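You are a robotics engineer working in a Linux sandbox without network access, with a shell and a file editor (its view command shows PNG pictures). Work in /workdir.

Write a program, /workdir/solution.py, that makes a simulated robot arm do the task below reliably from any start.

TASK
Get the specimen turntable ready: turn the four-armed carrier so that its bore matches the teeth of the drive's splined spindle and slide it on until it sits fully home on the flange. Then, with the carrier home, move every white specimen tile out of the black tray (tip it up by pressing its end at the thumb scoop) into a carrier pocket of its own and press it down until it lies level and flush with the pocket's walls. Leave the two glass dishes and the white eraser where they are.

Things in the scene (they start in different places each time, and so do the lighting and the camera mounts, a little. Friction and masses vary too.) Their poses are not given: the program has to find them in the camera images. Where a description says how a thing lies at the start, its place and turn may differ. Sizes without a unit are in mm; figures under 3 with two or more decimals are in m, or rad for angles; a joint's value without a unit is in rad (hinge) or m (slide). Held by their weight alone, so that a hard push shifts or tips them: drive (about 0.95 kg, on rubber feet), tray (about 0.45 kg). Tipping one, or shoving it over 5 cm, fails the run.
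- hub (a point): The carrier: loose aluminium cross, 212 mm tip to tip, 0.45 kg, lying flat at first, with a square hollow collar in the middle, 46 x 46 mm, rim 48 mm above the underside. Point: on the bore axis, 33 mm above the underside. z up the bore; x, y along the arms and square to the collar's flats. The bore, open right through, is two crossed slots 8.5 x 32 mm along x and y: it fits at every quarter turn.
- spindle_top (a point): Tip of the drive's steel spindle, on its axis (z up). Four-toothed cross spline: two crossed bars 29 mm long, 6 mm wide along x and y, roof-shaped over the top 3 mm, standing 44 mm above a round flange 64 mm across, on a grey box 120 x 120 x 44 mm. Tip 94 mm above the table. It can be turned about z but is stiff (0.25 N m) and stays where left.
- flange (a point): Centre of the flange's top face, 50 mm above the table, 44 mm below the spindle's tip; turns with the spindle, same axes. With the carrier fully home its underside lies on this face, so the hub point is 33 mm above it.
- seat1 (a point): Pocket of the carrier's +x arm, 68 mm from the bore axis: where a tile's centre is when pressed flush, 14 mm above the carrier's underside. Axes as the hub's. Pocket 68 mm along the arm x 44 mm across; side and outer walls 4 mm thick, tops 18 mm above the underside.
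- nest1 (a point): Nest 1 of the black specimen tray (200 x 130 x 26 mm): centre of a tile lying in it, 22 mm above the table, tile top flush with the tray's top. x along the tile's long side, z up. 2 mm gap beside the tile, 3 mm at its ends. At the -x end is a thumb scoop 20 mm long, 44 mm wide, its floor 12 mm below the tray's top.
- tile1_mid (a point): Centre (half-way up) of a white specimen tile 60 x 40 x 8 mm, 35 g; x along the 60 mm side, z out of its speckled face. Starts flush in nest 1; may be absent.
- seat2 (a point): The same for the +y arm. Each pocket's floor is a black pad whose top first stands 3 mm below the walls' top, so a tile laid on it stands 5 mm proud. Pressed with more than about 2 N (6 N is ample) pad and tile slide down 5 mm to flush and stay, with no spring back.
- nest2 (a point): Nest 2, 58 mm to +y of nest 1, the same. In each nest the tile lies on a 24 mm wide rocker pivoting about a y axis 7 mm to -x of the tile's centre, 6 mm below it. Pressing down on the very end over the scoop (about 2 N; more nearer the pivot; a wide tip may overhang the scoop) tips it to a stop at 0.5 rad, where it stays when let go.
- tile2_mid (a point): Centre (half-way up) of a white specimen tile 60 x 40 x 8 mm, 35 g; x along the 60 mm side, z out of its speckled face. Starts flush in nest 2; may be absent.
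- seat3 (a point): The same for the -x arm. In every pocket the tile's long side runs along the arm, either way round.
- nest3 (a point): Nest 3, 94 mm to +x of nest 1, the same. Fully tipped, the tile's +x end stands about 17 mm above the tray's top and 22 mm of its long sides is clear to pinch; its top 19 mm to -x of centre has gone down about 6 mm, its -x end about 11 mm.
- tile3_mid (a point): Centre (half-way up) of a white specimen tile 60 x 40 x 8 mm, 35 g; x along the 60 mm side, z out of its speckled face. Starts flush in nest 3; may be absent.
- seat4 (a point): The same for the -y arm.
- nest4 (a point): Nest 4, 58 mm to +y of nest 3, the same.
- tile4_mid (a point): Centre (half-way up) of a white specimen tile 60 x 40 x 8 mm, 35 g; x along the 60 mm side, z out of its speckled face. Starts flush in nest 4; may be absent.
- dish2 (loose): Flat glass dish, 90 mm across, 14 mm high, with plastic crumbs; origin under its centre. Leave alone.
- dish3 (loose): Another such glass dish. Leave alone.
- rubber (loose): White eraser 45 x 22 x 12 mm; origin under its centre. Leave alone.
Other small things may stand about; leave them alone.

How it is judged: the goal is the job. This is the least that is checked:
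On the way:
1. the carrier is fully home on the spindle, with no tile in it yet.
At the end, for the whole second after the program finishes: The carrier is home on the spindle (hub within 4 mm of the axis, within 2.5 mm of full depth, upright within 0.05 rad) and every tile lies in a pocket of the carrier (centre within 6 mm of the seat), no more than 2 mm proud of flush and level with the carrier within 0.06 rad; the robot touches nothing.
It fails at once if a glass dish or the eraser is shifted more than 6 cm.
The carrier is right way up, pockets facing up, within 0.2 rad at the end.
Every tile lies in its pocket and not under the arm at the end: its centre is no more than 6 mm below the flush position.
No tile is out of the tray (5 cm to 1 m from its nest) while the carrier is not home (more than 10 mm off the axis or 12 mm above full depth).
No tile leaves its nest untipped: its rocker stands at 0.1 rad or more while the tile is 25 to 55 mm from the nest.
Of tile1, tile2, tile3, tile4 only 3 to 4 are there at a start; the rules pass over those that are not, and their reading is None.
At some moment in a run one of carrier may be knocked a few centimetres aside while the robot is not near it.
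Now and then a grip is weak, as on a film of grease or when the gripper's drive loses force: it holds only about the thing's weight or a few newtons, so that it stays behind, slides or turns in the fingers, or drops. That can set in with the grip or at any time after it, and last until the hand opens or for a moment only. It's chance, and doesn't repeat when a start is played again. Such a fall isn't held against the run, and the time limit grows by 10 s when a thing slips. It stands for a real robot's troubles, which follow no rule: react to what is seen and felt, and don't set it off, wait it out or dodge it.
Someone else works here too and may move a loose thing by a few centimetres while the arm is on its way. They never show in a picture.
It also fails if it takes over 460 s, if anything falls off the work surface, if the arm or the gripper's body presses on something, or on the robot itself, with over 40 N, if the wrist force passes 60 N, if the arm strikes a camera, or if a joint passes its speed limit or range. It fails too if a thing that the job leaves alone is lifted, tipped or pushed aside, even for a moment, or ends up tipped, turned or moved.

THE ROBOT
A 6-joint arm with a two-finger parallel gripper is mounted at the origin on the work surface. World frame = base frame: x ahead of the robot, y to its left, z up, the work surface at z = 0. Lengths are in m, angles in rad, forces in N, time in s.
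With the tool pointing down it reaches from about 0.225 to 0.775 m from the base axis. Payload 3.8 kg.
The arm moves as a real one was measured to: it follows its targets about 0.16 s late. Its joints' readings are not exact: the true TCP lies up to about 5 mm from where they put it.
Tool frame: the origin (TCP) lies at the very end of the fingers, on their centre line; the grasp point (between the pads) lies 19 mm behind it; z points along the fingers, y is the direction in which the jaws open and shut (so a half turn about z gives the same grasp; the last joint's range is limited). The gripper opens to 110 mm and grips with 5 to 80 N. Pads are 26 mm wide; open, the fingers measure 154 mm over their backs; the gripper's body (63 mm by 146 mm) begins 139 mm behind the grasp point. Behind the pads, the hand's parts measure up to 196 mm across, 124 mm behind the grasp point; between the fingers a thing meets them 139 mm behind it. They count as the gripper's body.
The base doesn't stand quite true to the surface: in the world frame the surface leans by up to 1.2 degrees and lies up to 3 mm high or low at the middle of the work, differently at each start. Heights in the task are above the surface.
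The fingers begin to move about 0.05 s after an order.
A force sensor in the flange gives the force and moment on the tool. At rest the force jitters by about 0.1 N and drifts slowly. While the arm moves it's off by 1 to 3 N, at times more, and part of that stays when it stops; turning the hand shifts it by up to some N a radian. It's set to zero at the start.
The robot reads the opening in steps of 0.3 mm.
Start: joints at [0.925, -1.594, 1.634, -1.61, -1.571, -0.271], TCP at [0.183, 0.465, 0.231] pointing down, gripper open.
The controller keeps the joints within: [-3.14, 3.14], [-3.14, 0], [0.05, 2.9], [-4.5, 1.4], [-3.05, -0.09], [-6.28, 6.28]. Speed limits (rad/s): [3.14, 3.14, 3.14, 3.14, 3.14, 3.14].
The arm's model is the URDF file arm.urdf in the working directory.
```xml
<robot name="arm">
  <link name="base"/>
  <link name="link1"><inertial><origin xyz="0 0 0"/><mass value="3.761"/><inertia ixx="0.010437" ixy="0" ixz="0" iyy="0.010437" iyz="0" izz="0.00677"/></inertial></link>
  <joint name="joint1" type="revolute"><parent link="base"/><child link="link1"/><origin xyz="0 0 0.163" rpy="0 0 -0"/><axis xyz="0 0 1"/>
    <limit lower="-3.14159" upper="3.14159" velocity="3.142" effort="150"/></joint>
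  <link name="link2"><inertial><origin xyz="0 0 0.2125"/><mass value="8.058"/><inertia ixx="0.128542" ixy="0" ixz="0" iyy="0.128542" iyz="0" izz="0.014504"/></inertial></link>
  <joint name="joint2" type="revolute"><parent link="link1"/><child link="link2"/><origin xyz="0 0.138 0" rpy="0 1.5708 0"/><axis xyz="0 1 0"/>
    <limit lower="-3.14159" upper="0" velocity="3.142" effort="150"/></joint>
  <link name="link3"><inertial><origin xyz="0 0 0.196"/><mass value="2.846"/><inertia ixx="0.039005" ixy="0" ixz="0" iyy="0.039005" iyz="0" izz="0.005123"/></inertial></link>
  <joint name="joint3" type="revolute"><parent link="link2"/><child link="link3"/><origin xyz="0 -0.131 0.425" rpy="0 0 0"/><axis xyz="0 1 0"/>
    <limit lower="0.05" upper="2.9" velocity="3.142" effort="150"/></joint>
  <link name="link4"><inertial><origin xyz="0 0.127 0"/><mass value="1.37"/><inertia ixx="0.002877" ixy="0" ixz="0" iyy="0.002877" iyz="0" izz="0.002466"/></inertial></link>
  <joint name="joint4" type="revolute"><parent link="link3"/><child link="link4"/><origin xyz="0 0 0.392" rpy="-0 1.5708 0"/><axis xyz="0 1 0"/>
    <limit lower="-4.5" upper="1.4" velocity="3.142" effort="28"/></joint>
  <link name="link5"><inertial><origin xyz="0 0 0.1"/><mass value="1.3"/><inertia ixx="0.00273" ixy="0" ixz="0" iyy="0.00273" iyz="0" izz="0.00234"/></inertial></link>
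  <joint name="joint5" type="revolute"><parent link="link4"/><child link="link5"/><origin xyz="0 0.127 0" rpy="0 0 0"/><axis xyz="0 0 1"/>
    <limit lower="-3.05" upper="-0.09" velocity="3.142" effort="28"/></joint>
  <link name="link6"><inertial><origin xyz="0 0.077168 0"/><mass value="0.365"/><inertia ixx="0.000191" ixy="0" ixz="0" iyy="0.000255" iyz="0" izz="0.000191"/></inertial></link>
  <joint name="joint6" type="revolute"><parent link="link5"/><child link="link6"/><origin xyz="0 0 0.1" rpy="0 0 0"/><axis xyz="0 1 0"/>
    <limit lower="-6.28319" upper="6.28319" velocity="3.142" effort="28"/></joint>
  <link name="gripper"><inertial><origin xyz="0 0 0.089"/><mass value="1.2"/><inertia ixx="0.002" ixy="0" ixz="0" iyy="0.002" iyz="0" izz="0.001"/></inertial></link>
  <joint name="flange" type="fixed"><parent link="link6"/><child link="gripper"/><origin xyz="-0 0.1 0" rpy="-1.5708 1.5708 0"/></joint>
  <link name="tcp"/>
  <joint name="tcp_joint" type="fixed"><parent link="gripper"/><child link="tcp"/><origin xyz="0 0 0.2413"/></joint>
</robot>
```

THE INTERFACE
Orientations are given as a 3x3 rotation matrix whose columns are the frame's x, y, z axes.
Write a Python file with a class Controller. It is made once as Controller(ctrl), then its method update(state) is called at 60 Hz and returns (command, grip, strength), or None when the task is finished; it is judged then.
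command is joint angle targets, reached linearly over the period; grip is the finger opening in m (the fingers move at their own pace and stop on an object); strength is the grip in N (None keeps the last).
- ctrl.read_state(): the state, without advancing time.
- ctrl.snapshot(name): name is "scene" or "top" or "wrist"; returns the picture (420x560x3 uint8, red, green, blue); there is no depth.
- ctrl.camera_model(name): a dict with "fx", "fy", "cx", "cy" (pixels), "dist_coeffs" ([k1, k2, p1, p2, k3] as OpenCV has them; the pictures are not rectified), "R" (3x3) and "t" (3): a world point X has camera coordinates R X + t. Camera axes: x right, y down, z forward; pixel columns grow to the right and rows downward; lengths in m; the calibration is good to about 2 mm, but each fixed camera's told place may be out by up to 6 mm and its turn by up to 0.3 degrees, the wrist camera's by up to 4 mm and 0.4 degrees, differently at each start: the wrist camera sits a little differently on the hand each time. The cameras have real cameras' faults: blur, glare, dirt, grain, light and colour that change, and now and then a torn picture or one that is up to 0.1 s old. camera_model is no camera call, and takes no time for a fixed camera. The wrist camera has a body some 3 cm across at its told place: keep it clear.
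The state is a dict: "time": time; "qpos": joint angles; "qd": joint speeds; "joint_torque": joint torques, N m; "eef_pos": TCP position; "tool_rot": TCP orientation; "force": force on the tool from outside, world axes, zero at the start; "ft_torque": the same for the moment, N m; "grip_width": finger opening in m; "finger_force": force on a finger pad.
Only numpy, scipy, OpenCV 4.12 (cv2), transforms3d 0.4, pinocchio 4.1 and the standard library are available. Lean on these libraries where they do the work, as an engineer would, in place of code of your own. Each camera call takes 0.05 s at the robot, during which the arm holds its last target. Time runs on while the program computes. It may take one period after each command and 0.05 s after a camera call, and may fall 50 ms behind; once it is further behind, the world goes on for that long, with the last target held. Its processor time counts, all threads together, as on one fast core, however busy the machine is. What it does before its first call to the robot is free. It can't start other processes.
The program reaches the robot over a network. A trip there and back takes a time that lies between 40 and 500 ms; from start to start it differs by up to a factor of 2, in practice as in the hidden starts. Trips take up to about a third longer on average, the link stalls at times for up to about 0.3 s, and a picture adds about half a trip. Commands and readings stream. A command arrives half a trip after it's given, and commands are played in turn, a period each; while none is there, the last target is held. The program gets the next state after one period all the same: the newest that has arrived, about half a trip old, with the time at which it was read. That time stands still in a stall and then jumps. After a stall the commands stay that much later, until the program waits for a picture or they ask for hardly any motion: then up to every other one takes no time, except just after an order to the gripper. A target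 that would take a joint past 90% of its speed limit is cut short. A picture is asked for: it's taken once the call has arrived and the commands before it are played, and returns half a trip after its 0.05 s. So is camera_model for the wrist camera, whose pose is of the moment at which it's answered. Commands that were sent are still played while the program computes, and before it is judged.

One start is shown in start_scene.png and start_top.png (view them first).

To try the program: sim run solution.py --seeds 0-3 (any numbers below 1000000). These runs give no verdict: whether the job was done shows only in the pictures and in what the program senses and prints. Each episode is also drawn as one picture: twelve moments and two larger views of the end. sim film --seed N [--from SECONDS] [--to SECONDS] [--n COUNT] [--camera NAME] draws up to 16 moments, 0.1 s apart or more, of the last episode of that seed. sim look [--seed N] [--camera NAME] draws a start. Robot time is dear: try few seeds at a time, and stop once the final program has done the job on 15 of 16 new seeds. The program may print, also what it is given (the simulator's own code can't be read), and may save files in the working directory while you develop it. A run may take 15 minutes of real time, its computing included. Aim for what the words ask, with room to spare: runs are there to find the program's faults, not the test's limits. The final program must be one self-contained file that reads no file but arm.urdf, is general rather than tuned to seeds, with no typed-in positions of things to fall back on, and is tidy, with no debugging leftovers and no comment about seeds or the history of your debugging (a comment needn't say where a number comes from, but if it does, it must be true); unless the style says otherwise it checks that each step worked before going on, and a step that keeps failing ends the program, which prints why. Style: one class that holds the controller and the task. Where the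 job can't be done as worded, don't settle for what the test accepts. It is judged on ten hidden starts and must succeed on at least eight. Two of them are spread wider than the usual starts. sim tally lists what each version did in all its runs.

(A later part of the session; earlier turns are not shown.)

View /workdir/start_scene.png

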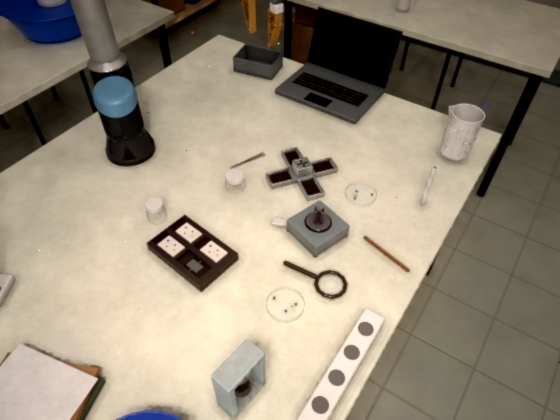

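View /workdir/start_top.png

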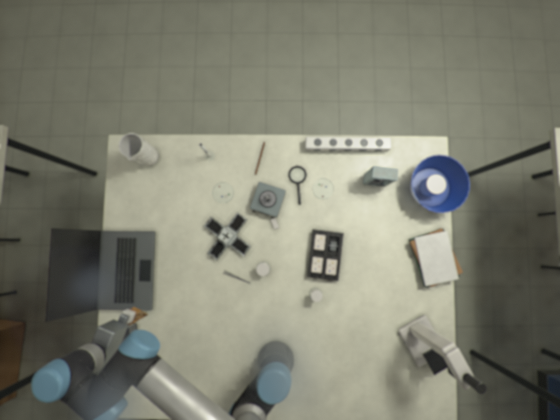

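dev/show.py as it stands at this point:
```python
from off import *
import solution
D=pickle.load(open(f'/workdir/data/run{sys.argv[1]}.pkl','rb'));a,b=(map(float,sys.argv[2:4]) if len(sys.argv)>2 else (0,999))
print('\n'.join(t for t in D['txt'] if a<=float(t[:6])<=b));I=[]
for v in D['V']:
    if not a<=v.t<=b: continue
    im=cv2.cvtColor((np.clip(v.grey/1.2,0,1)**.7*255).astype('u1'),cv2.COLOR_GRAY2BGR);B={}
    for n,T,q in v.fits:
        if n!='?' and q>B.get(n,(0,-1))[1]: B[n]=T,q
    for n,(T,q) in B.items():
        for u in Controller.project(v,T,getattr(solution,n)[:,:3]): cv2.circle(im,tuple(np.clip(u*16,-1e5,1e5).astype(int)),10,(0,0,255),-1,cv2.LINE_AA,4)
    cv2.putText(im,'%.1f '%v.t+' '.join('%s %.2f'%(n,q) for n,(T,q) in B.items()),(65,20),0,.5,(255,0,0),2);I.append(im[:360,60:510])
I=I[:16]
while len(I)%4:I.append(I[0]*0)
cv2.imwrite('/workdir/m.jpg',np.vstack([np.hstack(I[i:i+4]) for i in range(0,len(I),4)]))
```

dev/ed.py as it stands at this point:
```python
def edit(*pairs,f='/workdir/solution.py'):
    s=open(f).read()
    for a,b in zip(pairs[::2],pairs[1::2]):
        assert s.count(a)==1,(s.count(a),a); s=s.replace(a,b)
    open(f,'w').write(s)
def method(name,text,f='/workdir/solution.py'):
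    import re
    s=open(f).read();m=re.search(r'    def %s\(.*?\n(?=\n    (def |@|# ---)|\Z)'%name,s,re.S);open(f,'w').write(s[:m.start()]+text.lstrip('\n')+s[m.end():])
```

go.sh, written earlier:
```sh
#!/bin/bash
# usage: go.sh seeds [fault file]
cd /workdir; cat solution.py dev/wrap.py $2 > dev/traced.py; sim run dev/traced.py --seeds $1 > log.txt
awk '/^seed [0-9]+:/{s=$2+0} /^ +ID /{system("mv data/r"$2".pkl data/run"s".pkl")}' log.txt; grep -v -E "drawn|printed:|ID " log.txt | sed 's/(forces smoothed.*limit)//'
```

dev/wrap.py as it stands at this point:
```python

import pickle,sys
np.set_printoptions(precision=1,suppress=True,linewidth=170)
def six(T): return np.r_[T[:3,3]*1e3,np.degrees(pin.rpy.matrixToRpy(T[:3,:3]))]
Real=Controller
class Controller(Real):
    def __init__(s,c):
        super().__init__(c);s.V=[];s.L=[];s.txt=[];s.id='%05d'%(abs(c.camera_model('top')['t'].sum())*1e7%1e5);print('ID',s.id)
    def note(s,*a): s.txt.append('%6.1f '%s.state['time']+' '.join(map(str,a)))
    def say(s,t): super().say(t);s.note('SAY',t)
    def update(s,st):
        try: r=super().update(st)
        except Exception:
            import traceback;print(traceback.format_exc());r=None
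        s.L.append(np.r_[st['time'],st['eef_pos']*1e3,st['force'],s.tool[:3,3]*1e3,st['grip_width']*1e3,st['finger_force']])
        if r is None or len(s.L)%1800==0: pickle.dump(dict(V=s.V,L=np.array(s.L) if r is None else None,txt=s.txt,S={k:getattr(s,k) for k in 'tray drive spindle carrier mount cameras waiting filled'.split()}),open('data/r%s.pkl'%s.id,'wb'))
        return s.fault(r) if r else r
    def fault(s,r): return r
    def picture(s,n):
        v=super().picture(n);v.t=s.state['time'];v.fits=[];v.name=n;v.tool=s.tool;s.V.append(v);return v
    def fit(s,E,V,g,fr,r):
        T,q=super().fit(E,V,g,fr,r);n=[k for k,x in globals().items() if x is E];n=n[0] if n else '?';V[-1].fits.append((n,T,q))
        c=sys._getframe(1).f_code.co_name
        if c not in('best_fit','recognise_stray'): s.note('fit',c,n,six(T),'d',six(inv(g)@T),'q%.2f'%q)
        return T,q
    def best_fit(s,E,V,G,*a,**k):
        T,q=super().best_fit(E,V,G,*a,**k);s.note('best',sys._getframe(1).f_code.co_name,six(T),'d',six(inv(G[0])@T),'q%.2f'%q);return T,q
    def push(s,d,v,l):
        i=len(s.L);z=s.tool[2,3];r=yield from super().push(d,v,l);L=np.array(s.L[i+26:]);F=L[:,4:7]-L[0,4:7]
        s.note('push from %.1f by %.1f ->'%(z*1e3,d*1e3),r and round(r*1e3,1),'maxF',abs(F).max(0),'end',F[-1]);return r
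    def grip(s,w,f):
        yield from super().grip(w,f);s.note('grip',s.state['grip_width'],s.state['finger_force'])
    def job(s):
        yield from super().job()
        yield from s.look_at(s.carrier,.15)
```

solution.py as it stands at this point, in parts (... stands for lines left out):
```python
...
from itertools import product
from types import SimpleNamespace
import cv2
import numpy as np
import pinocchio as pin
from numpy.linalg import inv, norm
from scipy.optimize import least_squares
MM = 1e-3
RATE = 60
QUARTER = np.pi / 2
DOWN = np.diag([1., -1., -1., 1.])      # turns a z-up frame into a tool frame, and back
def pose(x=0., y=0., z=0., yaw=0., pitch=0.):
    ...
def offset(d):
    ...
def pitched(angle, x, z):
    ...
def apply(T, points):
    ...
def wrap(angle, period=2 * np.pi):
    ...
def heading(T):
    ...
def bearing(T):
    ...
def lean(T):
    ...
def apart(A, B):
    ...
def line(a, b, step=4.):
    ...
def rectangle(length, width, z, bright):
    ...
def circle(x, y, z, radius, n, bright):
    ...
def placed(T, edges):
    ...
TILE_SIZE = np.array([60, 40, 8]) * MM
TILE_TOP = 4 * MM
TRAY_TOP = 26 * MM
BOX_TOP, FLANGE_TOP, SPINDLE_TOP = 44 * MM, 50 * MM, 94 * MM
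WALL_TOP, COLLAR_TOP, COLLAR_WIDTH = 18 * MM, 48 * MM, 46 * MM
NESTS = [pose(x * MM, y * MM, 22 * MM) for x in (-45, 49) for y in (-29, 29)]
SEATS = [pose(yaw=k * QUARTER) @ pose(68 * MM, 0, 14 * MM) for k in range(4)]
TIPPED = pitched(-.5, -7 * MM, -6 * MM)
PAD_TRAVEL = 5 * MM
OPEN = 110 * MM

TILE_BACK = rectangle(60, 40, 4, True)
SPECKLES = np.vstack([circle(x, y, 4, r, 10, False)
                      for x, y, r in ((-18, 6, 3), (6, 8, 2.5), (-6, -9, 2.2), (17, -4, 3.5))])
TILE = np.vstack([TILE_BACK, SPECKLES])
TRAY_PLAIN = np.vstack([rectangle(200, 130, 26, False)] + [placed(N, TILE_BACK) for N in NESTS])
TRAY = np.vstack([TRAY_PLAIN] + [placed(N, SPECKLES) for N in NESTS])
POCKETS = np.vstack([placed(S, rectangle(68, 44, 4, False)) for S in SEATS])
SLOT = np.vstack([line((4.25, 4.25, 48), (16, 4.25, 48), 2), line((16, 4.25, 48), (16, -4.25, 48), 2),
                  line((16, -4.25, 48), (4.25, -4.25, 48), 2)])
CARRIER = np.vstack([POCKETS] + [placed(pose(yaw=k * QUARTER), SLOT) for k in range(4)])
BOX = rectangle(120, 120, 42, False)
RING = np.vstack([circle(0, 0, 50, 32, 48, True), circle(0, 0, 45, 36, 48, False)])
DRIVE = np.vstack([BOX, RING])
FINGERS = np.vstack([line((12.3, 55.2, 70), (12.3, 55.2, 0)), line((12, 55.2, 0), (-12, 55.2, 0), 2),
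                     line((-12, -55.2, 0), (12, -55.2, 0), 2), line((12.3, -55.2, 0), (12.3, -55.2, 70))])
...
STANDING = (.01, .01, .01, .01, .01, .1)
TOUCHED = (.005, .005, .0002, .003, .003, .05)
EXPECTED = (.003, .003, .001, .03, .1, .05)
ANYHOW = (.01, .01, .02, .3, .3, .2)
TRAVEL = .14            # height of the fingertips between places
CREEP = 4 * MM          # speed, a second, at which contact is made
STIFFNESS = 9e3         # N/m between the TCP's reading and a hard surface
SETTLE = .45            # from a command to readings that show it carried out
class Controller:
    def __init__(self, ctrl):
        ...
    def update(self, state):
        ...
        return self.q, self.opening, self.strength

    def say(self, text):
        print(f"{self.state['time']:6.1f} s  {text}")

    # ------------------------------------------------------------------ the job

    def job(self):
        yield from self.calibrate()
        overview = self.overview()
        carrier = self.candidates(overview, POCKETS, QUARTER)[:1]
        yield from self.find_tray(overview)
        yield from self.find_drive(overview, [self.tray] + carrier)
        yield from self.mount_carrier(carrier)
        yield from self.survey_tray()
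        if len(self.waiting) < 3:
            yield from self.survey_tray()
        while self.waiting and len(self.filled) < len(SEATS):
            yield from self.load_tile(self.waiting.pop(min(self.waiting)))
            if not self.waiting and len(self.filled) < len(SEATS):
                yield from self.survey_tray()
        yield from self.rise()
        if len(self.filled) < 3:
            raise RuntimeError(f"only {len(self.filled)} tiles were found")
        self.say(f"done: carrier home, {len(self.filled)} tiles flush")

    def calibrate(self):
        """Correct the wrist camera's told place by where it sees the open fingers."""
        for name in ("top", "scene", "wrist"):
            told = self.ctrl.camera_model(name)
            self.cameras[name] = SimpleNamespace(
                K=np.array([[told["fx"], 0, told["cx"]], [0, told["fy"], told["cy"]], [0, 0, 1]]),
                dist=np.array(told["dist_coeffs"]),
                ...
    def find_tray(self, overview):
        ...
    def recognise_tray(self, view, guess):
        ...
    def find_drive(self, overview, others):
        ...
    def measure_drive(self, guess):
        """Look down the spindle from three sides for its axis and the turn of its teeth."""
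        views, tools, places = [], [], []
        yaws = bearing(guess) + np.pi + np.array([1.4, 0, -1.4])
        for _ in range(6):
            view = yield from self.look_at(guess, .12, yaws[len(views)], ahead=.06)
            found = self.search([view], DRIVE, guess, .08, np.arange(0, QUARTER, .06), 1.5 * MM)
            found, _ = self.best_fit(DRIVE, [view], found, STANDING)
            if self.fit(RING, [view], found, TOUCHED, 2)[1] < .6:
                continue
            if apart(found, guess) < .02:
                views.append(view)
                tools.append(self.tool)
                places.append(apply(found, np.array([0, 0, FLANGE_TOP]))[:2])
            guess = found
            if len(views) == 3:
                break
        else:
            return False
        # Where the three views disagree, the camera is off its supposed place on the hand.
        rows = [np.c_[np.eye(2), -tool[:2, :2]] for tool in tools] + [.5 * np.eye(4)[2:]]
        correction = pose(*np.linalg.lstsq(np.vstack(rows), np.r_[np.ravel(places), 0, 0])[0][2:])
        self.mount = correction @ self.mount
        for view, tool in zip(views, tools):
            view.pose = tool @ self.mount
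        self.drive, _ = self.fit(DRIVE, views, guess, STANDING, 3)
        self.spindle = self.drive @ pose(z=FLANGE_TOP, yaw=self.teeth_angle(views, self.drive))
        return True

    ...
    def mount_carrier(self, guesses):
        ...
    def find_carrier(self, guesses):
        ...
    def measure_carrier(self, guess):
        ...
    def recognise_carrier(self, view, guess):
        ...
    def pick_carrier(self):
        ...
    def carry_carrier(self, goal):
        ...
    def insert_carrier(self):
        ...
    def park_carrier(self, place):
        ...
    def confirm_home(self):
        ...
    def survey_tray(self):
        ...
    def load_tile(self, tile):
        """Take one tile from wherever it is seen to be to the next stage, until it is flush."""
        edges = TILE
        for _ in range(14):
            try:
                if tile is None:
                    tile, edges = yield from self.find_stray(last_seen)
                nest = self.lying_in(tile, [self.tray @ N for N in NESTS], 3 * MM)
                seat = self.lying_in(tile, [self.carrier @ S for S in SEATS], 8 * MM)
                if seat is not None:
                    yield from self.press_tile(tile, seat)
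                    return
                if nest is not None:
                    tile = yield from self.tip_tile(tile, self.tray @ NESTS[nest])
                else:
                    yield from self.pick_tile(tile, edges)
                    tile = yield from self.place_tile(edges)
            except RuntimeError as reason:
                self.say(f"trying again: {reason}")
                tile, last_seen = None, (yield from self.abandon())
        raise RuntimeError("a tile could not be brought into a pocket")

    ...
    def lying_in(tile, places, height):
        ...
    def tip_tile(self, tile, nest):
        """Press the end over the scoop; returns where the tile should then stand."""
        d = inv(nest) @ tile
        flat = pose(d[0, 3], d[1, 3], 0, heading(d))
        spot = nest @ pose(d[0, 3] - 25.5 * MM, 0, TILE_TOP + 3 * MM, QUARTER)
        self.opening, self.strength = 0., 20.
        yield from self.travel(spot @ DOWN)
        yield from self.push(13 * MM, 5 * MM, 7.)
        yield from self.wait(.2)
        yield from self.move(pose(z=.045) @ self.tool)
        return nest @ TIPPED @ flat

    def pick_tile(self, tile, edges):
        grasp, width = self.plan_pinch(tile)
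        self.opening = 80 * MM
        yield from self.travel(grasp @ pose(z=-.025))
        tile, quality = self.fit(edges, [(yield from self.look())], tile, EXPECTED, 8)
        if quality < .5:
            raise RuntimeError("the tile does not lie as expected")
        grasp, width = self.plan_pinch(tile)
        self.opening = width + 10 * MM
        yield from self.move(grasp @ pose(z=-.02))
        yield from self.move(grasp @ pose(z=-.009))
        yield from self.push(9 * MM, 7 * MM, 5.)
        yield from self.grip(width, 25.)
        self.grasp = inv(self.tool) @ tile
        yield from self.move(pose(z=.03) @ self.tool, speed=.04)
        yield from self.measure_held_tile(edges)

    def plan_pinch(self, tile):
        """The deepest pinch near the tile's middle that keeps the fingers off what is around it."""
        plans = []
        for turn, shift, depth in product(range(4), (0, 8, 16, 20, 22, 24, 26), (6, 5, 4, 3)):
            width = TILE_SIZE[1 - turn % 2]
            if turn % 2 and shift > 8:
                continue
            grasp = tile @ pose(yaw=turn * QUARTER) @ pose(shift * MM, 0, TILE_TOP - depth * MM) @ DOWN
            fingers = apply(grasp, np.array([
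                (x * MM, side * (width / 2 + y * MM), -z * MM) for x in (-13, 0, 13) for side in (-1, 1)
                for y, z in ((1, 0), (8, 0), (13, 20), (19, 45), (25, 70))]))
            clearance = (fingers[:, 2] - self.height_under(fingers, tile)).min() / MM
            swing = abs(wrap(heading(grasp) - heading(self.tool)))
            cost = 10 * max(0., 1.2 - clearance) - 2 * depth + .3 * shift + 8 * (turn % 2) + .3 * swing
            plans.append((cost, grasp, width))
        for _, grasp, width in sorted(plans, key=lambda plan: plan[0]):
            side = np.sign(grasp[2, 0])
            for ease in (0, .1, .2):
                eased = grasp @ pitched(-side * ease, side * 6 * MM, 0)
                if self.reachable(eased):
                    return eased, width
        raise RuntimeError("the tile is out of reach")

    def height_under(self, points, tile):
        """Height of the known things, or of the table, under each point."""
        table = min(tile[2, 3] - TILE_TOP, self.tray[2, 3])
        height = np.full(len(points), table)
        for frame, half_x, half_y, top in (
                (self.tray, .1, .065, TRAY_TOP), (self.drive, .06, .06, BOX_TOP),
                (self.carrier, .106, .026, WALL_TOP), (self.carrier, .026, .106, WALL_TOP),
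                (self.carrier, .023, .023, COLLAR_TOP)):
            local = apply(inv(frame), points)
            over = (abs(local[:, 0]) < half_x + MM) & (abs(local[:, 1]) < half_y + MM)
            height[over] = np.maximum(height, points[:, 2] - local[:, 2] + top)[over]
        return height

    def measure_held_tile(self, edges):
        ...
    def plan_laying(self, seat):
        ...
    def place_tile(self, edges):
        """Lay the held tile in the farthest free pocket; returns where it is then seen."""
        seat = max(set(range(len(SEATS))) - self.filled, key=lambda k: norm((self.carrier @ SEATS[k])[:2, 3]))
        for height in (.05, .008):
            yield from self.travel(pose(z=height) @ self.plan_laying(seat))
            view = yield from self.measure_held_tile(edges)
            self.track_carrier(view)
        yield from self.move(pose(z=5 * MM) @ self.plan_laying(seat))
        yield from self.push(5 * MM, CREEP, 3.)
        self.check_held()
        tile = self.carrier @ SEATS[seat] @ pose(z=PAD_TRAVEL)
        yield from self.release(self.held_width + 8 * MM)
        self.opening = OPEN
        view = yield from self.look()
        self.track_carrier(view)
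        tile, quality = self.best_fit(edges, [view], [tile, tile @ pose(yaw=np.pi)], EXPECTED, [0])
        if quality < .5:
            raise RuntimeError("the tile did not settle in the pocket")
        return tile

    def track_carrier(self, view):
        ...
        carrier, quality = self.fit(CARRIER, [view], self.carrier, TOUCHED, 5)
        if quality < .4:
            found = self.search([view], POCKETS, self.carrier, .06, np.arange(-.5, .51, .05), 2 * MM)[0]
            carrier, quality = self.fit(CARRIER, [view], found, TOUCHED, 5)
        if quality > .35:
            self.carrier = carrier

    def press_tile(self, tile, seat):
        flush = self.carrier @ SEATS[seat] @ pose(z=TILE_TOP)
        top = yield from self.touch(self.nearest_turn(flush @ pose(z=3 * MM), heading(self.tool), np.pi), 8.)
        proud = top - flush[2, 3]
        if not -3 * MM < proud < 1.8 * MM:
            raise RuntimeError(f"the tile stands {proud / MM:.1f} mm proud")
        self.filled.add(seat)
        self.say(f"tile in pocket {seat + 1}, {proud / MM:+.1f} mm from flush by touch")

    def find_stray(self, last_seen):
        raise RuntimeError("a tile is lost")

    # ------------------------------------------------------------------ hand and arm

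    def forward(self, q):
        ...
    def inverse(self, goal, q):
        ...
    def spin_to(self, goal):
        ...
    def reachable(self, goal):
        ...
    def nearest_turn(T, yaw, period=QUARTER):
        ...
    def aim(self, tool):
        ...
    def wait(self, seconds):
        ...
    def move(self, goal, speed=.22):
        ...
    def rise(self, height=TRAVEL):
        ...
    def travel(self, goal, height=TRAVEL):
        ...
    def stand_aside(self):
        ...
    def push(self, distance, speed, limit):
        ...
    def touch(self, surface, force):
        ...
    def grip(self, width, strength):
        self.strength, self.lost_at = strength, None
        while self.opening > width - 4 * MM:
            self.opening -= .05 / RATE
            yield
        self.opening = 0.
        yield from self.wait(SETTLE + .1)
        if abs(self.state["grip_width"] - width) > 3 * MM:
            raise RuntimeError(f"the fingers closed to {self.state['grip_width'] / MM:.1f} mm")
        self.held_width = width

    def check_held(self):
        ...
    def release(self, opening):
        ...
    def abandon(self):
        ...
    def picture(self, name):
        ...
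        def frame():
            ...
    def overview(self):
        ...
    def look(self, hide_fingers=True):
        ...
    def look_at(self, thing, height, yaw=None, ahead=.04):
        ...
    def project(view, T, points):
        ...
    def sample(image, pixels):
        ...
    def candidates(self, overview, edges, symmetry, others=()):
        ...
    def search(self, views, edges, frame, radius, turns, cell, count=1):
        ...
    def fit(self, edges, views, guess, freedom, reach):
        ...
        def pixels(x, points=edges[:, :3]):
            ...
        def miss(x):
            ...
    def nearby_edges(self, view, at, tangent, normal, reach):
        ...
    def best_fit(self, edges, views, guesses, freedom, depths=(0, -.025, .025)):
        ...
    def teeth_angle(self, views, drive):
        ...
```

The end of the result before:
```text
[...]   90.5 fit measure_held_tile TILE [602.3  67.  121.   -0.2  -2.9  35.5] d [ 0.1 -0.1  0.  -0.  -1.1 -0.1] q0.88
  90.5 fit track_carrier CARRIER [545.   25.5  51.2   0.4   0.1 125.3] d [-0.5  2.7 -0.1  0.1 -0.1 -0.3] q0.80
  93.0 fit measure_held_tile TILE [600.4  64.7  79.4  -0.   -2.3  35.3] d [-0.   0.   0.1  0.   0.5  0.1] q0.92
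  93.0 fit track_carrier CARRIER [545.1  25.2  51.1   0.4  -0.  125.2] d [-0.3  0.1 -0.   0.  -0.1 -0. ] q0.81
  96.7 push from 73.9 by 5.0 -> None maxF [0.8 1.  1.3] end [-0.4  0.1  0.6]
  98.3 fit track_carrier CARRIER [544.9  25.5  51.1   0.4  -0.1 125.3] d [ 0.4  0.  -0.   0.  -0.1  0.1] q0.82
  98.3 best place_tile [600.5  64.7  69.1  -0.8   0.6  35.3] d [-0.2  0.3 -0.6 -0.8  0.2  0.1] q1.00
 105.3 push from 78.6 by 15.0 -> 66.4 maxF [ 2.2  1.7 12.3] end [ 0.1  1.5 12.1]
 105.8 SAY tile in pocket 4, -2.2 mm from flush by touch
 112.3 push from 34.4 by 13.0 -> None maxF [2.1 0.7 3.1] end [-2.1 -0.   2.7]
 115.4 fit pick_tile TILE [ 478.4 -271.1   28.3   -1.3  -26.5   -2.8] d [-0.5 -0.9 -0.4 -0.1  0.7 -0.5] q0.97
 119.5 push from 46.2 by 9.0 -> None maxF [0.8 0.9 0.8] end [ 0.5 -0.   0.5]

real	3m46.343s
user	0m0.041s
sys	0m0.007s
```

```bash
cd /workdir; grep drawn log.txt; cp $(grep -o '/workdir/pics.*png' log.txt) f.png; python3 dev/show.py 9 120 300 | grep -v track; python3 dev/show.py 9 27 130 >/dev/null
```

View /workdir/m.jpg

View /workdir/f.png

```text
seed 9 drawn, picture: /workdir/pics/film_23_9.png
 120.4 grip 0.037346 24.999769991263747
 121.6 fit measure_held_tile TILE [ 478.2 -271.2   58.3   -1.2  -28.    -2.9] d [-0.1 -0.1  0.1  0.1 -1.6 -0.2] q0.91
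 125.5 fit measure_held_tile TILE [584.2 -29.9 121.3  -0.6  -2.  -54.6] d [-0.  -0.1 -0.  -0.1 -0.6  0.1] q0.86
 128.0 fit measure_held_tile TILE [584.2 -29.9  79.6  -0.5  -3.4 -54.8] d [ 0.1 -0.1  0.2 -0.2 -1.3 -0. ] q1.00
 131.6 push from 74.6 by 5.0 -> None maxF [0.6 0.8 0.5] end [0.3 0.1 0.3]
 133.3 best place_tile [584.2 -29.5  70.   -1.    0.6 -54.7] d [-0.6  0.3 -0.2 -0.7  0.5  0.1] q0.98
 139.7 push from 79.1 by 15.0 -> 68.6 maxF [ 1.3  2.2 13.4] end [-1.2  0.6 13.4]
 140.3 SAY tile in pocket 3, -0.5 mm from flush by touch
 148.0 push from 33.3 by 13.0 -> 22.6 maxF [ 3.8  1.6 11.8] end [-3.6  0.2 11.3]
 151.0 fit pick_tile TILE [ 570.2 -333.8   27.8   -1.1  -27.4   -2.5] d [-1.1 -0.7 -0.4  0.3 -0.2 -0.4] q0.99
 155.2 push from 45.0 by 9.0 -> None maxF [0.7 0.8 1.1] end [-0.1 -0.1  1. ]
 156.0 grip 0.037346 24.999960623681545
 157.2 fit measure_held_tile TILE [ 569.9 -333.9   57.9   -0.9  -28.3   -2.7] d [-0.2 -0.1  0.3  0.1 -0.9 -0.2] q0.91
 162.0 fit measure_held_tile TILE [506.2  81.1 122.6   0.3  -1.8 125.5] d [-0.1 -0.1  0.6  0.  -0.7  0.3] q0.76
 164.4 fit measure_held_tile TILE [506.5  81.6  81.    0.3  -2.1 125.4] d [-0.1 -0.1  0.5 -0.  -0.4  0. ] q0.89
 168.1 push from 74.7 by 5.0 -> None maxF [0.5 0.8 1. ] end [-0.3  0.3  0.3]
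 169.7 best place_tile [506.3  81.8  70.   -0.4  -0.7 125.1] d [ 0.  -0.  -0.4 -0.9 -0.6 -0.2] q1.00
 176.4 push from 79.4 by 15.0 -> 68.1 maxF [ 1.5  2.5 10.3] end [-1.   0.8 10.3]
 176.9 SAY tile in pocket 1, -1.3 mm from flush by touch
 183.5 push from 31.9 by 13.0 -> 21.4 maxF [ 4.3  2.3 13.5] end [-4.2  1.6 13.2]
 186.6 fit pick_tile TILE [ 574.  -276.4   27.    -1.1  -27.9   -2.7] d [ 0.3 -0.9 -0.3  0.2 -0.8  0.3] q0.99
 190.7 push from 44.5 by 9.0 -> None maxF [1.4 0.7 1.4] end [1.  0.2 0.6]
 191.6 grip 0.037346 24.999870769679546
 192.8 fit measure_held_tile TILE [ 573.6 -276.5   57.6   -0.7  -28.9   -2.9] d [-0.1 -0.2  0.7  0.3 -0.9 -0.1] q0.91
 198.6 fit measure_held_tile TILE [ 490.   -12.9  123.1   -0.2   -3.  -144.7] d [ 0.1 -0.   0.2 -0.2 -1.7  0.1] q0.80
 201.1 fit measure_held_tile TILE [ 491.3  -12.8   81.3   -0.2   -0.8 -144.6] d [-0.2 -0.1  0.3 -0.1  2.1  0.2] q0.97
 204.8 push from 75.2 by 5.0 -> None maxF [1.4 0.7 0.7] end [-0.6 -0.2  0.2]
 206.4 best place_tile [ 490.8  -13.2   70.8   -0.3    0.6 -144.8] d [-0.3 -0.1 -0.1 -0.3  0.9  0.1] q0.99
 212.9 push from 79.8 by 15.0 -> 69.1 maxF [ 2.6  1.5 10.9] end [-1.4 -0.2 10.9]
 213.4 SAY tile in pocket 2, -0.7 mm from flush by touch
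 214.0 SAY done: carrier home, 4 tiles flush
```

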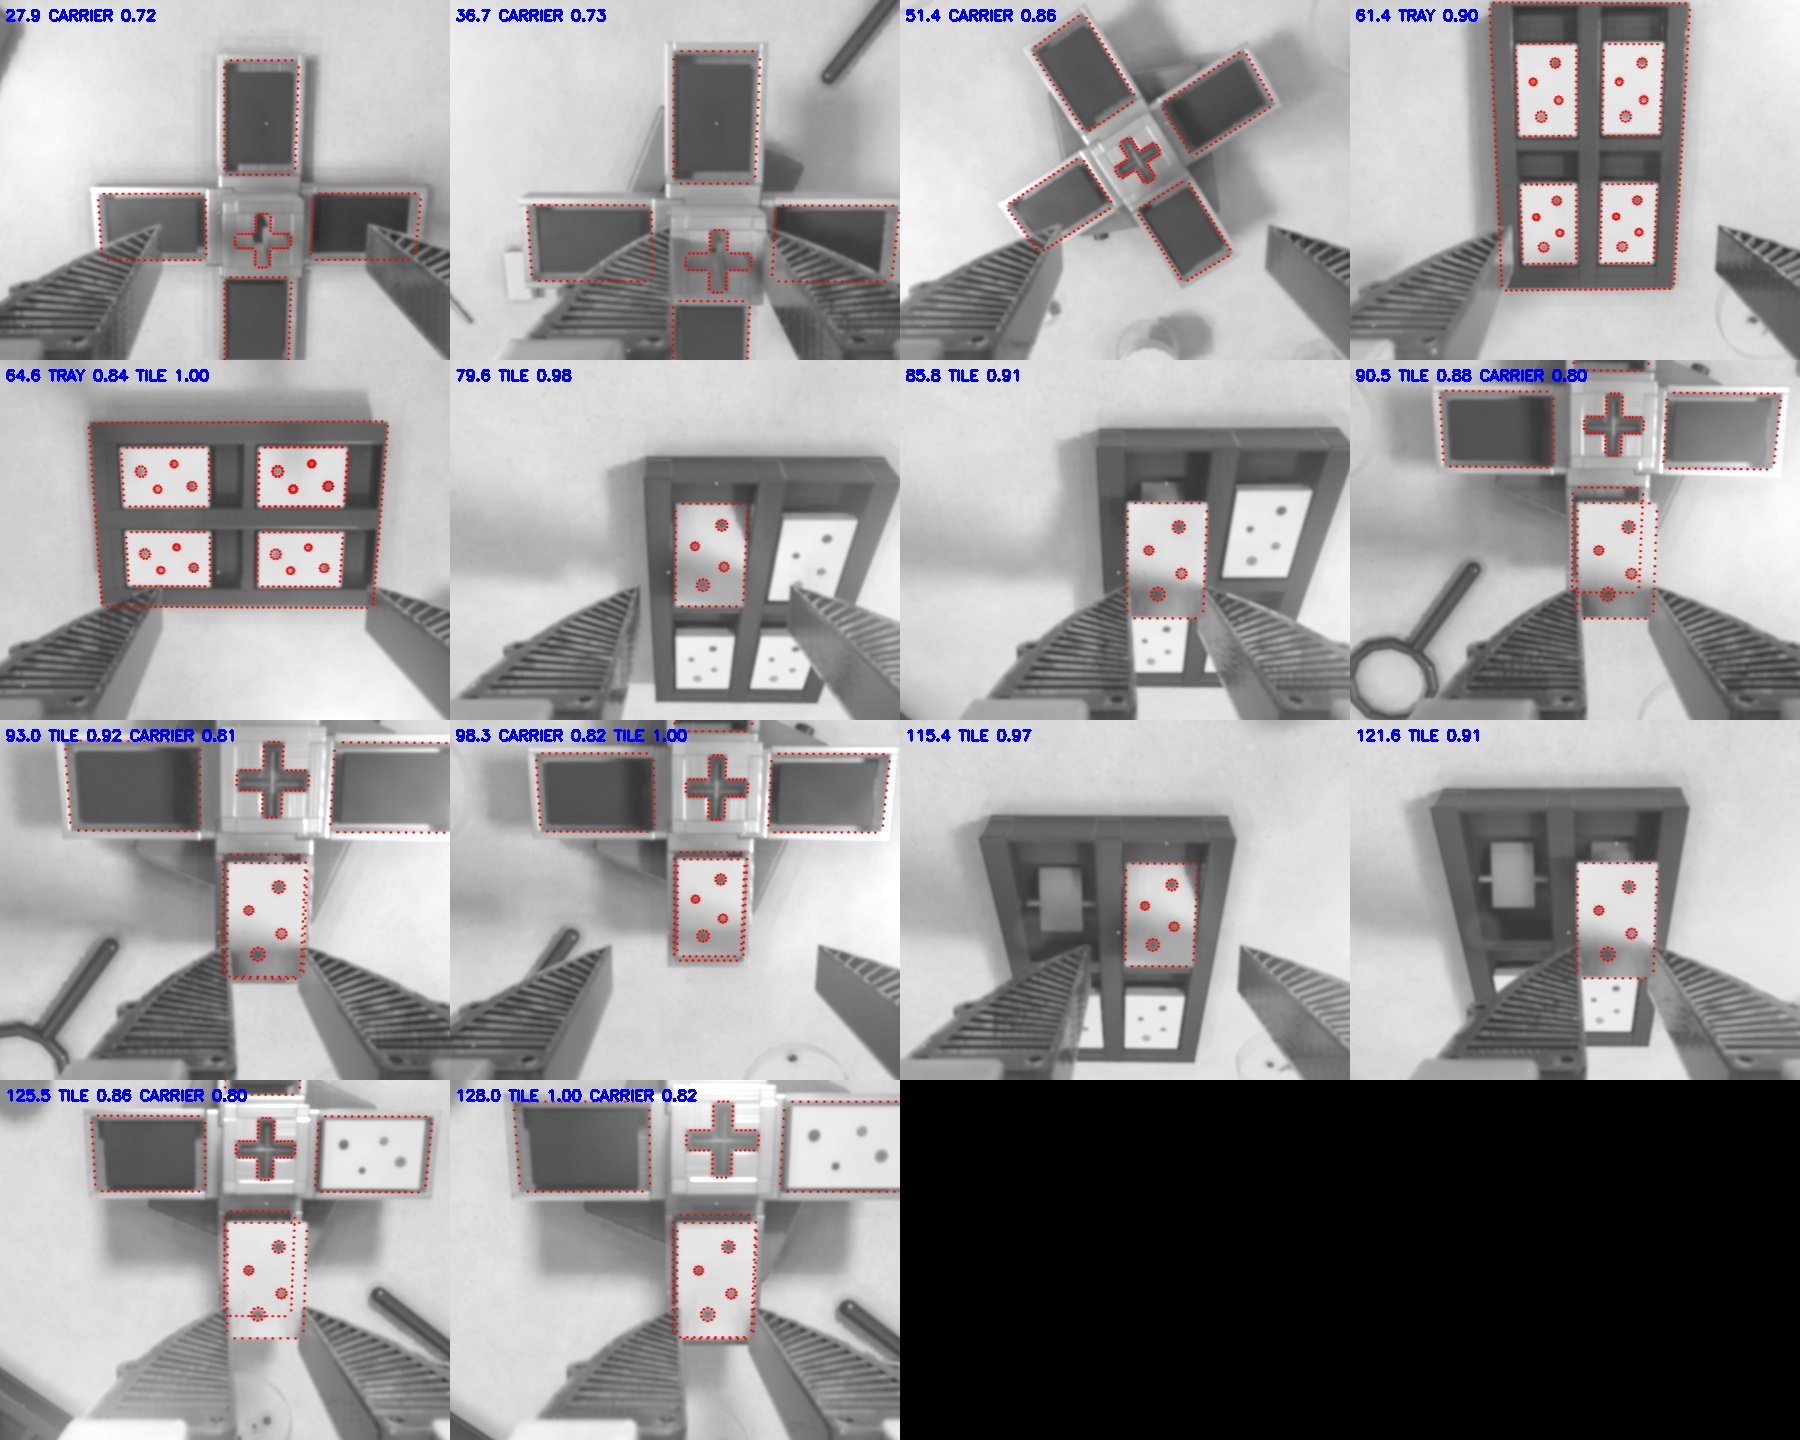

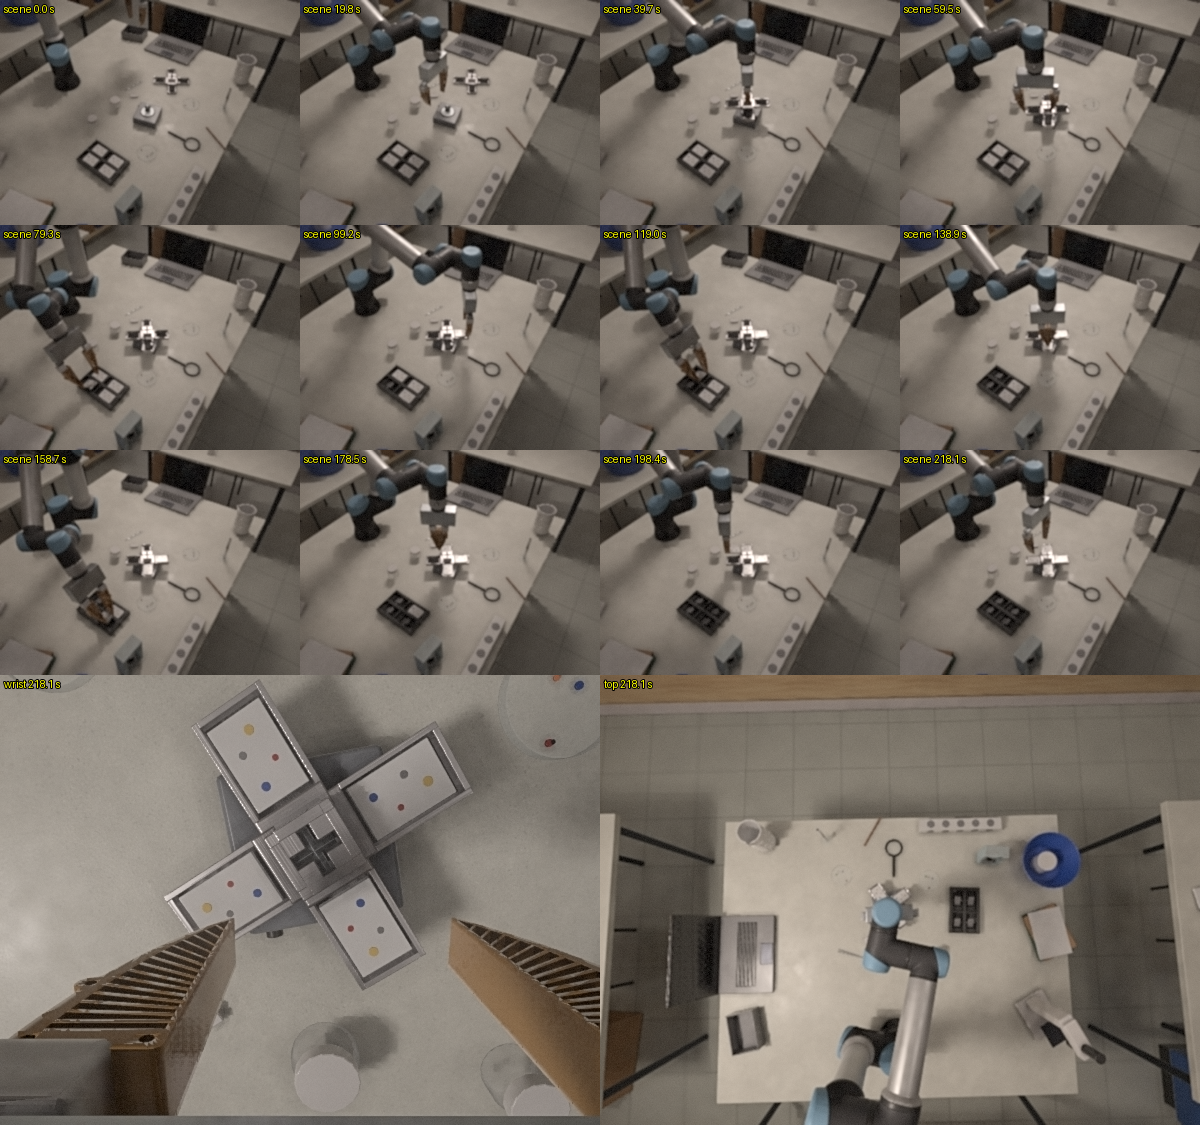

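```bash
cd /workdir/dev; python3 - <<'E'
from ed import *
edit('''        if abs(self.state["grip_width"] - width) > 3 * MM:''','''        if abs(self.state["grip_width"] + PAD_GIVE - width) > 4 * MM:''',
'self.held_width = width\n','self.held_width = width - PAD_GIVE\n',
'OPEN = 110 * MM\n','OPEN = 110 * MM\nPAD_GIVE = 2 * MM       # a gripped thing reads this much narrower than it is\n',
'self.release(self.held_width + 8 * MM)','self.release(self.held_width + 11 * MM)',
'self.push(13 * MM, 5 * MM, 7.)','self.push(15 * MM, CREEP, 6.5)',
'flush = self.carrier @ SEATS[seat] @ pose(z=TILE_TOP)','flush = self.carrier @ SEATS[seat] @ pose(-4 * MM, 0, TILE_TOP)',
'if not -3 * MM < proud < 1.8 * MM:','if not -5 * MM < proud < 1.5 * MM:      # the carrier rocks a little under the finger',
'def press_tile(self, tile, seat)','def press_tile(self, seat)','self.press_tile(tile, seat)','self.press_tile(seat)',
'if apart(found, guess) < .02:','if apart(found, guess) < .03:',
'''        edges = TILE
        for _ in range(14):''','''        edges, last_seen = TILE, tile
        for _ in range(14):''')
method('job','''
    def job(self):
        yield from self.calibrate()
        overview = self.overview()
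        carrier = self.candidates(overview, POCKETS, QUARTER)[:1]
        yield from self.find_tray(overview)
        yield from self.find_drive(overview, [self.tray] + carrier)
        yield from self.mount_carrier(carrier)
        for _ in range(3):
            yield from self.survey_tray()
            if not self.waiting and len(self.filled) >= 3:
                break
            while self.waiting and len(self.filled) < len(SEATS):
                yield from self.load_tile(self.waiting.pop(min(self.waiting)))
            if len(self.filled) == len(SEATS):
                break
        if len(self.filled) < 3:
            raise RuntimeError(f"only {len(self.filled)} tiles were found")
        yield from self.inspect()
        self.say(f"done: carrier home, {len(self.filled)} tiles flush")
''')
method('plan_pinch','''
    def plan_pinch(self, tile):
        """The best pinch that keeps the fingers off what is around: deep, square on, near the middle."""
        outline = np.array([(x, side * y, -z) for x in (-13, 0, 13) for side in (-1, 1)
                            for y, z in ((1, 0), (8, 0), (13, 20), (19, 45), (25, 70))]) * MM
        plans = []
        for turn, shift, depth, skew in product(
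                range(4), (0, 8, 16, 20, 22, 24, 26), (6, 4.5, 3), (0, .1, .2, .5, .9)):
            crosswise = turn % 2
            width = TILE_SIZE[1 - crosswise]
            grasp = tile @ pose(yaw=turn * QUARTER) @ pose(shift * MM, 0, TILE_TOP - depth * MM) @ DOWN
            uphill = np.sign(grasp[2, 0])
            grasp = grasp @ pitched(-uphill * skew, uphill * 6 * MM, 0)
            if lean(grasp) > .62 or (crosswise and shift > 16):
                continue
            fingers = apply(grasp, outline + np.sign(outline) * (0, width / 2, 0))
            clearance = (fingers[:, 2] - self.height_under(fingers, tile[2, 3] - TILE_TOP)).min() / MM
            swing = abs(wrap(heading(grasp) - heading(self.tool)))
            cost = 10 * max(0., 1.2 - clearance) - 2 * depth + .3 * shift + 8 * crosswise + 40 * skew + .3 * swing
            plans.append((cost, grasp, width))
        for _, grasp, width in sorted(plans, key=lambda plan: plan[0]):
            if self.reachable(grasp):
                return grasp, width
        raise RuntimeError("the tile is out of reach")
''')
edit('''    def height_under(self, points, tile):
        """Height of the known things, or of the table, under each point."""
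        table = min(tile[2, 3] - TILE_TOP, self.tray[2, 3])
        height = np.full(len(points), table)
''','''    def height_under(self, points, lowest):
        """Height of the known things, or of the table, under each point near a thing seen down to `lowest`."""
        levels = np.array([self.tray[:3, 3], self.carrier[:3, 3] - (0, 0, FLANGE_TOP)])
        table = np.average(levels[:, 2], weights=1 / norm(levels - points[0], axis=1))
        height = np.full(len(points), lowest if abs(lowest - table) < 4 * MM else table)
''')
method('find_stray','''
    def inspect(self):
        """A last look at the loaded carrier; a tile that is not level and flush is dealt with again."""
        for _ in range(3):
            views = []
            for yaw in (0, QUARTER):
                diagonal = self.nearest_turn(self.carrier @ pose(yaw=QUARTER / 2), heading(self.tool) + yaw)
                views.append((yield from self.look_at(self.carrier, TRAVEL, heading(diagonal))))
            self.track_carrier(views[-1])
            for seat in sorted(self.filled):
                flush = self.carrier @ SEATS[seat]
                fits = [self.fit(edges, views, T, (.003, .003, .003, .03, .03, .05), 5)
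                        for edges, T in ((TILE, flush), (TILE, flush @ pose(yaw=np.pi)), (TILE_BACK, flush))]
                if not any(quality > .45 and self.lying_in(tile, [flush], 2.5 * MM, .06) == 0
                           for tile, quality in fits):
                    self.say(f"pocket {seat + 1} does not look right")
                    self.filled.remove(seat)
                    yield from self.load_tile(flush)
                    break
            else:
                return
        raise RuntimeError("the tiles feel flush but do not look it")

    def find_stray(self, last_seen):
        """Find a tile that has got away; returns its pose and the edges of the face that is up."""
        places = [(last_seen, 0), (last_seen, 2.), (self.carrier, 0), (self.tray, 0)]
        places += [(last_seen @ pose(yaw=k * QUARTER + .8) @ pose(.14), 0) for k in range(4)]
        for place, turn in places:
            if norm(place[:2, 3]) > .78:
                continue
            view = yield from self.look_at(place, TRAVEL, heading(self.tool) + turn)
            if apart(place, self.carrier) < .12:
                self.track_carrier(view)
            tile, edges = self.recognise_stray(view, place)
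            if tile is None:
                continue
            views = [view, (yield from self.look_at(tile, .12, heading(self.tool) + 1.5, ahead=0)),
                     (yield from self.look_at(tile, .12, heading(self.tool) + 1.5, ahead=0))]
            tile, quality = self.best_fit(edges, views, [tile], ANYHOW, (0, -.04, .04, -.08, .08))
            if quality > .55:
                self.say("found the tile" + (", face down" if edges is TILE_BACK else ""))
                return tile, edges
        raise RuntimeError("a tile is lost")

    def recognise_stray(self, view, place):
        """A tile not yet accounted for, flat or leaning, either face up."""
        known = list(self.waiting.values()) + [self.carrier @ SEATS[k] for k in self.filled]
        rest = SimpleNamespace(**{**vars(view), "clear": view.clear.copy()})
        for T in known:
            cv2.fillConvexPoly(rest.clear, self.project(view, T, TILE_BACK[:, :3]).astype(np.int32), 0)

        def plausible(tile):
            centre = tile[None, :3, 3]
            height = tile[2, 3] - self.height_under(centre, tile[2, 3] - TILE_TOP)[0]
            face = self.sample(view.grey, self.project(view, tile, TILE_BACK[None, :, :3] * (.7, .7, 1)))
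            return (-.02 < height < .05 and np.percentile(face, 30) > .55
                    and all(apart(tile, T) > 8 * MM for T in known))

        x, y = place[:2, 3]
        flat = [pose(x, y, self.drive[2, 3] + z) for z in (.004, .028, .05, .07)]
        leaning = [pose(x, y, self.drive[2, 3] + z, a, tilt)
                   for z in (.02, .06) for tilt in (.5, .9) for a in np.arange(8) * QUARTER / 2]
        for planes, count in ((flat, 3), (leaning, 1)):
            for edges, period, needed in ((TILE, 2 * np.pi, .66), (TILE_BACK, np.pi, .8)):
                found = [T for P in planes
                         for T in self.search([rest], edges, P, .14, np.arange(0, period, .13), 1.6 * MM, count)]
                fits = [self.fit(edges, [view], T, ANYHOW, 8) for T in found]
                for tile, quality in sorted(fits, key=lambda result: -result[1]):
                    if quality > needed and plausible(tile):
                        speckled, share = self.best_fit(SPECKLES, [view], [tile, tile @ pose(yaw=np.pi)], EXPECTED, [0])
                        return (speckled, TILE) if share > .6 else (tile, TILE_BACK)
        return None, None
''')
edit('''    def job(s):
        yield from super().job()
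        yield from s.look_at(s.carrier,.15)
''','',f='wrap.py')
E
time ./go.sh 0,1,5,8
```

```text
seed 0: stopped at 209.23 s: the program stopped with an error, or used up its computing time (209.23 s, 3.02 s of it while the program computed)
  peaks : {'wrist_N': 17.73, 'joint_speed': 0.7}; upsets: ['carrier knocked at 54.9 s']
    Traceback (most recent call last):
      File "/workdir/dev/traced.py", line 940, in update
        if r is None or len(s.L)%1800==0: pickle.dump(dict(V=s.V,L=np.array(s.L) if r is None else None,txt=s.txt,S={k:getattr(s,k) for k in 'tray drive spindle carrier mount cameras waiting filled'.split()}),open('data/r%s.pkl'%s.id,'wb'))
                                          ~~~~~~~~~~~^^^^^^^^^^^^^^^^^^^^^^^^^^^^^^^^^^^^^^^^^^^^^^^^^^^^^^^^^^^^^^^^^^^^^^^^^^^^^^^^^^^^^^^^^^^^^^^^^^^^^^^^^^^^^^^^^^^^^^^^^^^^^^^^^^^^^^^^^^^^^^^^^^^^^^^^^^^^^^^^^^^^^^^^^^^^^^^^^^^^^^^^^^^
    OSError: [Errno 27] File too large
      52.7 s  carrier home (+2.5 mm from the flange's height as seen)
      59.6 s  tiles in nests [1, 2, 3, 4]
      98.5 s  tile in pocket 3, -0.8 mm from flush by touch
     133.0 s  tile in pocket 2, -0.0 mm from flush by touch
     168.3 s  tile in pocket 4, -1.2 mm from flush by touch
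     203.8 s  tile in pocket 1, -0.8 mm from flush by touch
    Traceback (most recent call last):
      File "/workdir/dev/traced.py", line 936, in update
        try: r=super().update(st)
               ~~~~~~~~~~~~~~^^^^
      File "/workdir/dev/traced.py", line 156, in update
        next(self.steps)
        ~~~~^^^^^^^^^^^^
      File "/workdir/dev/traced.py", line 186, in job
        yield from self.inspect()
      File "/workdir/dev/traced.py", line 577, in inspect
        if not any(quality > .45 and self.lying_in(tile, [flush], 2.5 * MM, .06) == 0
               ~~~^^^^^^^^^^^^^^^^^^^^^^^^^^^^^^^^^^^^^^^^^^^^^^^^^^^^^^^^^^^^^^^^^^^
      File "/workdir/dev/traced.py", line 577, in <genexpr>
        if not any(quality > .45 and self.lying_in(tile, [flush], 2.5 * MM, .06) == 0
                                     ~~~~~~~~~~~~~^^^^^^^^^^^^^^^^^^^^^^^^^^^^^^
    TypeError: Controller.lying_in() takes 3 positional arguments but 4 were given
seed 1: stopped at 232.37 s: the program stopped with an error, or used up its computing time (232.37 s, 5.79 s of it while the program computed)
  peaks : {'wrist_N': 18.77, 'joint_speed': 0.72}; upsets: ['carrier knocked at 57.1 s']
    Traceback (most recent call last):
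      File "/workdir/dev/traced.py", line 940, in update
        if r is None or len(s.L)%1800==0: pickle.dump(dict(V=s.V,L=np.array(s.L) if r is None else None,txt=s.txt,S={k:getattr(s,k) for k in 'tray drive spindle carrier mount cameras waiting filled'.split()}),open('data/r%s.pkl'%s.id,'wb'))
                                          ~~~~~~~~~~~^^^^^^^^^^^^^^^^^^^^^^^^^^^^^^^^^^^^^^^^^^^^^^^^^^^^^^^^^^^^^^^^^^^^^^^^^^^^^^^^^^^^^^^^^^^^^^^^^^^^^^^^^^^^^^^^^^^^^^^^^^^^^^^^^^^^^^^^^^^^^^^^^^^^^^^^^^^^^^^^^^^^^^^^^^^^^^^^^^^^^^^^^^^
    OSError: [Errno 27] File too large
      55.0 s  carrier home (+3.2 mm from the flange's height as seen)
      61.1 s  tiles in nests [2, 3, 4]
      83.0 s  trying again: it slipped from the fingers
      94.0 s  found the tile
     125.0 s  tile in pocket 4, -2.6 mm from flush by touch
     141.4 s  trying again: the fingers closed to 33.9 mm
     151.4 s  found the tile
     161.5 s  trying again: the fingers closed to 33.9 mm
     171.6 s  found the tile
     181.7 s  trying again: the fingers closed to 33.7 mm
     191.8 s  found the tile
     222.8 s  tile in pocket 3, -0.5 mm from flush by touch
seed 5: stopped at 231.57 s: the program stopped with an error, or used up its computing time (231.57 s, 5.96 s of it while the program computed)
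  peaks : {'wrist_N': 23.25, 'joint_speed': 0.78}; upsets: ['carrier knocked at 60.4 s']
    Traceback (most recent call last):
      File "/workdir/dev/traced.py", line 940, in update
        if r is None or len(s.L)%1800==0: pickle.dump(dict(V=s.V,L=np.array(s.L) if r is None else None,txt=s.txt,S={k:getattr(s,k) for k in 'tray drive spindle carrier mount cameras waiting filled'.split()}),open('data/r%s.pkl'%s.id,'wb'))
                                          ~~~~~~~~~~~^^^^^^^^^^^^^^^^^^^^^^^^^^^^^^^^^^^^^^^^^^^^^^^^^^^^^^^^^^^^^^^^^^^^^^^^^^^^^^^^^^^^^^^^^^^^^^^^^^^^^^^^^^^^^^^^^^^^^^^^^^^^^^^^^^^^^^^^^^^^^^^^^^^^^^^^^^^^^^^^^^^^^^^^^^^^^^^^^^^^^^^^^^^
    OSError: [Errno 27] File too large
      57.5 s  carrier home (+4.6 mm from the flange's height as seen)
      64.5 s  tiles in nests [1, 2, 3, 4]
     105.3 s  tile in pocket 3, -0.6 mm from flush by touch
     140.9 s  tile in pocket 2, -0.1 mm from flush by touch
     156.5 s  trying again: the fingers closed to 33.9 mm
     169.3 s  found the tile
     179.3 s  trying again: the fingers closed to 33.4 mm
     189.2 s  found the tile
     199.2 s  trying again: the fingers closed to 33.1 mm
     209.1 s  found the tile
     219.2 s  trying again: the fingers closed to 33.4 mm
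     229.0 s  found the tile
seed 8: stopped at 219.96 s: the program stopped with an error, or used up its computing time (219.96 s, 5.75 s of it while the program computed)
  peaks : {'wrist_N': 10.8, 'joint_speed': 0.81}; upsets: ['carrier was moved 16 mm at 18.6 s', 'carrier knocked at 53.3 s']
    Traceback (most recent call last):
      File "/workdir/dev/traced.py", line 940, in update
        if r is None or len(s.L)%1800==0: pickle.dump(dict(V=s.V,L=np.array(s.L) if r is None else None,txt=s.txt,S={k:getattr(s,k) for k in 'tray drive spindle carrier mount cameras waiting filled'.split()}),open('data/r%s.pkl'%s.id,'wb'))
                                          ~~~~~~~~~~~^^^^^^^^^^^^^^^^^^^^^^^^^^^^^^^^^^^^^^^^^^^^^^^^^^^^^^^^^^^^^^^^^^^^^^^^^^^^^^^^^^^^^^^^^^^^^^^^^^^^^^^^^^^^^^^^^^^^^^^^^^^^^^^^^^^^^^^^^^^^^^^^^^^^^^^^^^^^^^^^^^^^^^^^^^^^^^^^^^^^^^^^^^^
    OSError: [Errno 27] File too large
      51.4 s  carrier home (+1.3 mm from the flange's height as seen)
      57.4 s  tiles in nests [1, 3, 4]
      77.3 s  trying again: the fingers closed to 33.9 mm
      89.4 s  found the tile
     117.9 s  tile in pocket 3, -0.1 mm from flush by touch
     151.8 s  tile in pocket 4, -0.5 mm from flush by touch
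     166.8 s  trying again: the fingers closed to 33.9 mm
     176.0 s  found the tile
     185.4 s  trying again: the fingers closed to 33.1 mm
     194.7 s  found the tile
     204.1 s  trying again: the fingers closed to 33.1 mm
     213.4 s  found the tile
4 run

real	4m35.317s
user	0m0.044s
sys	0m0.015s
```

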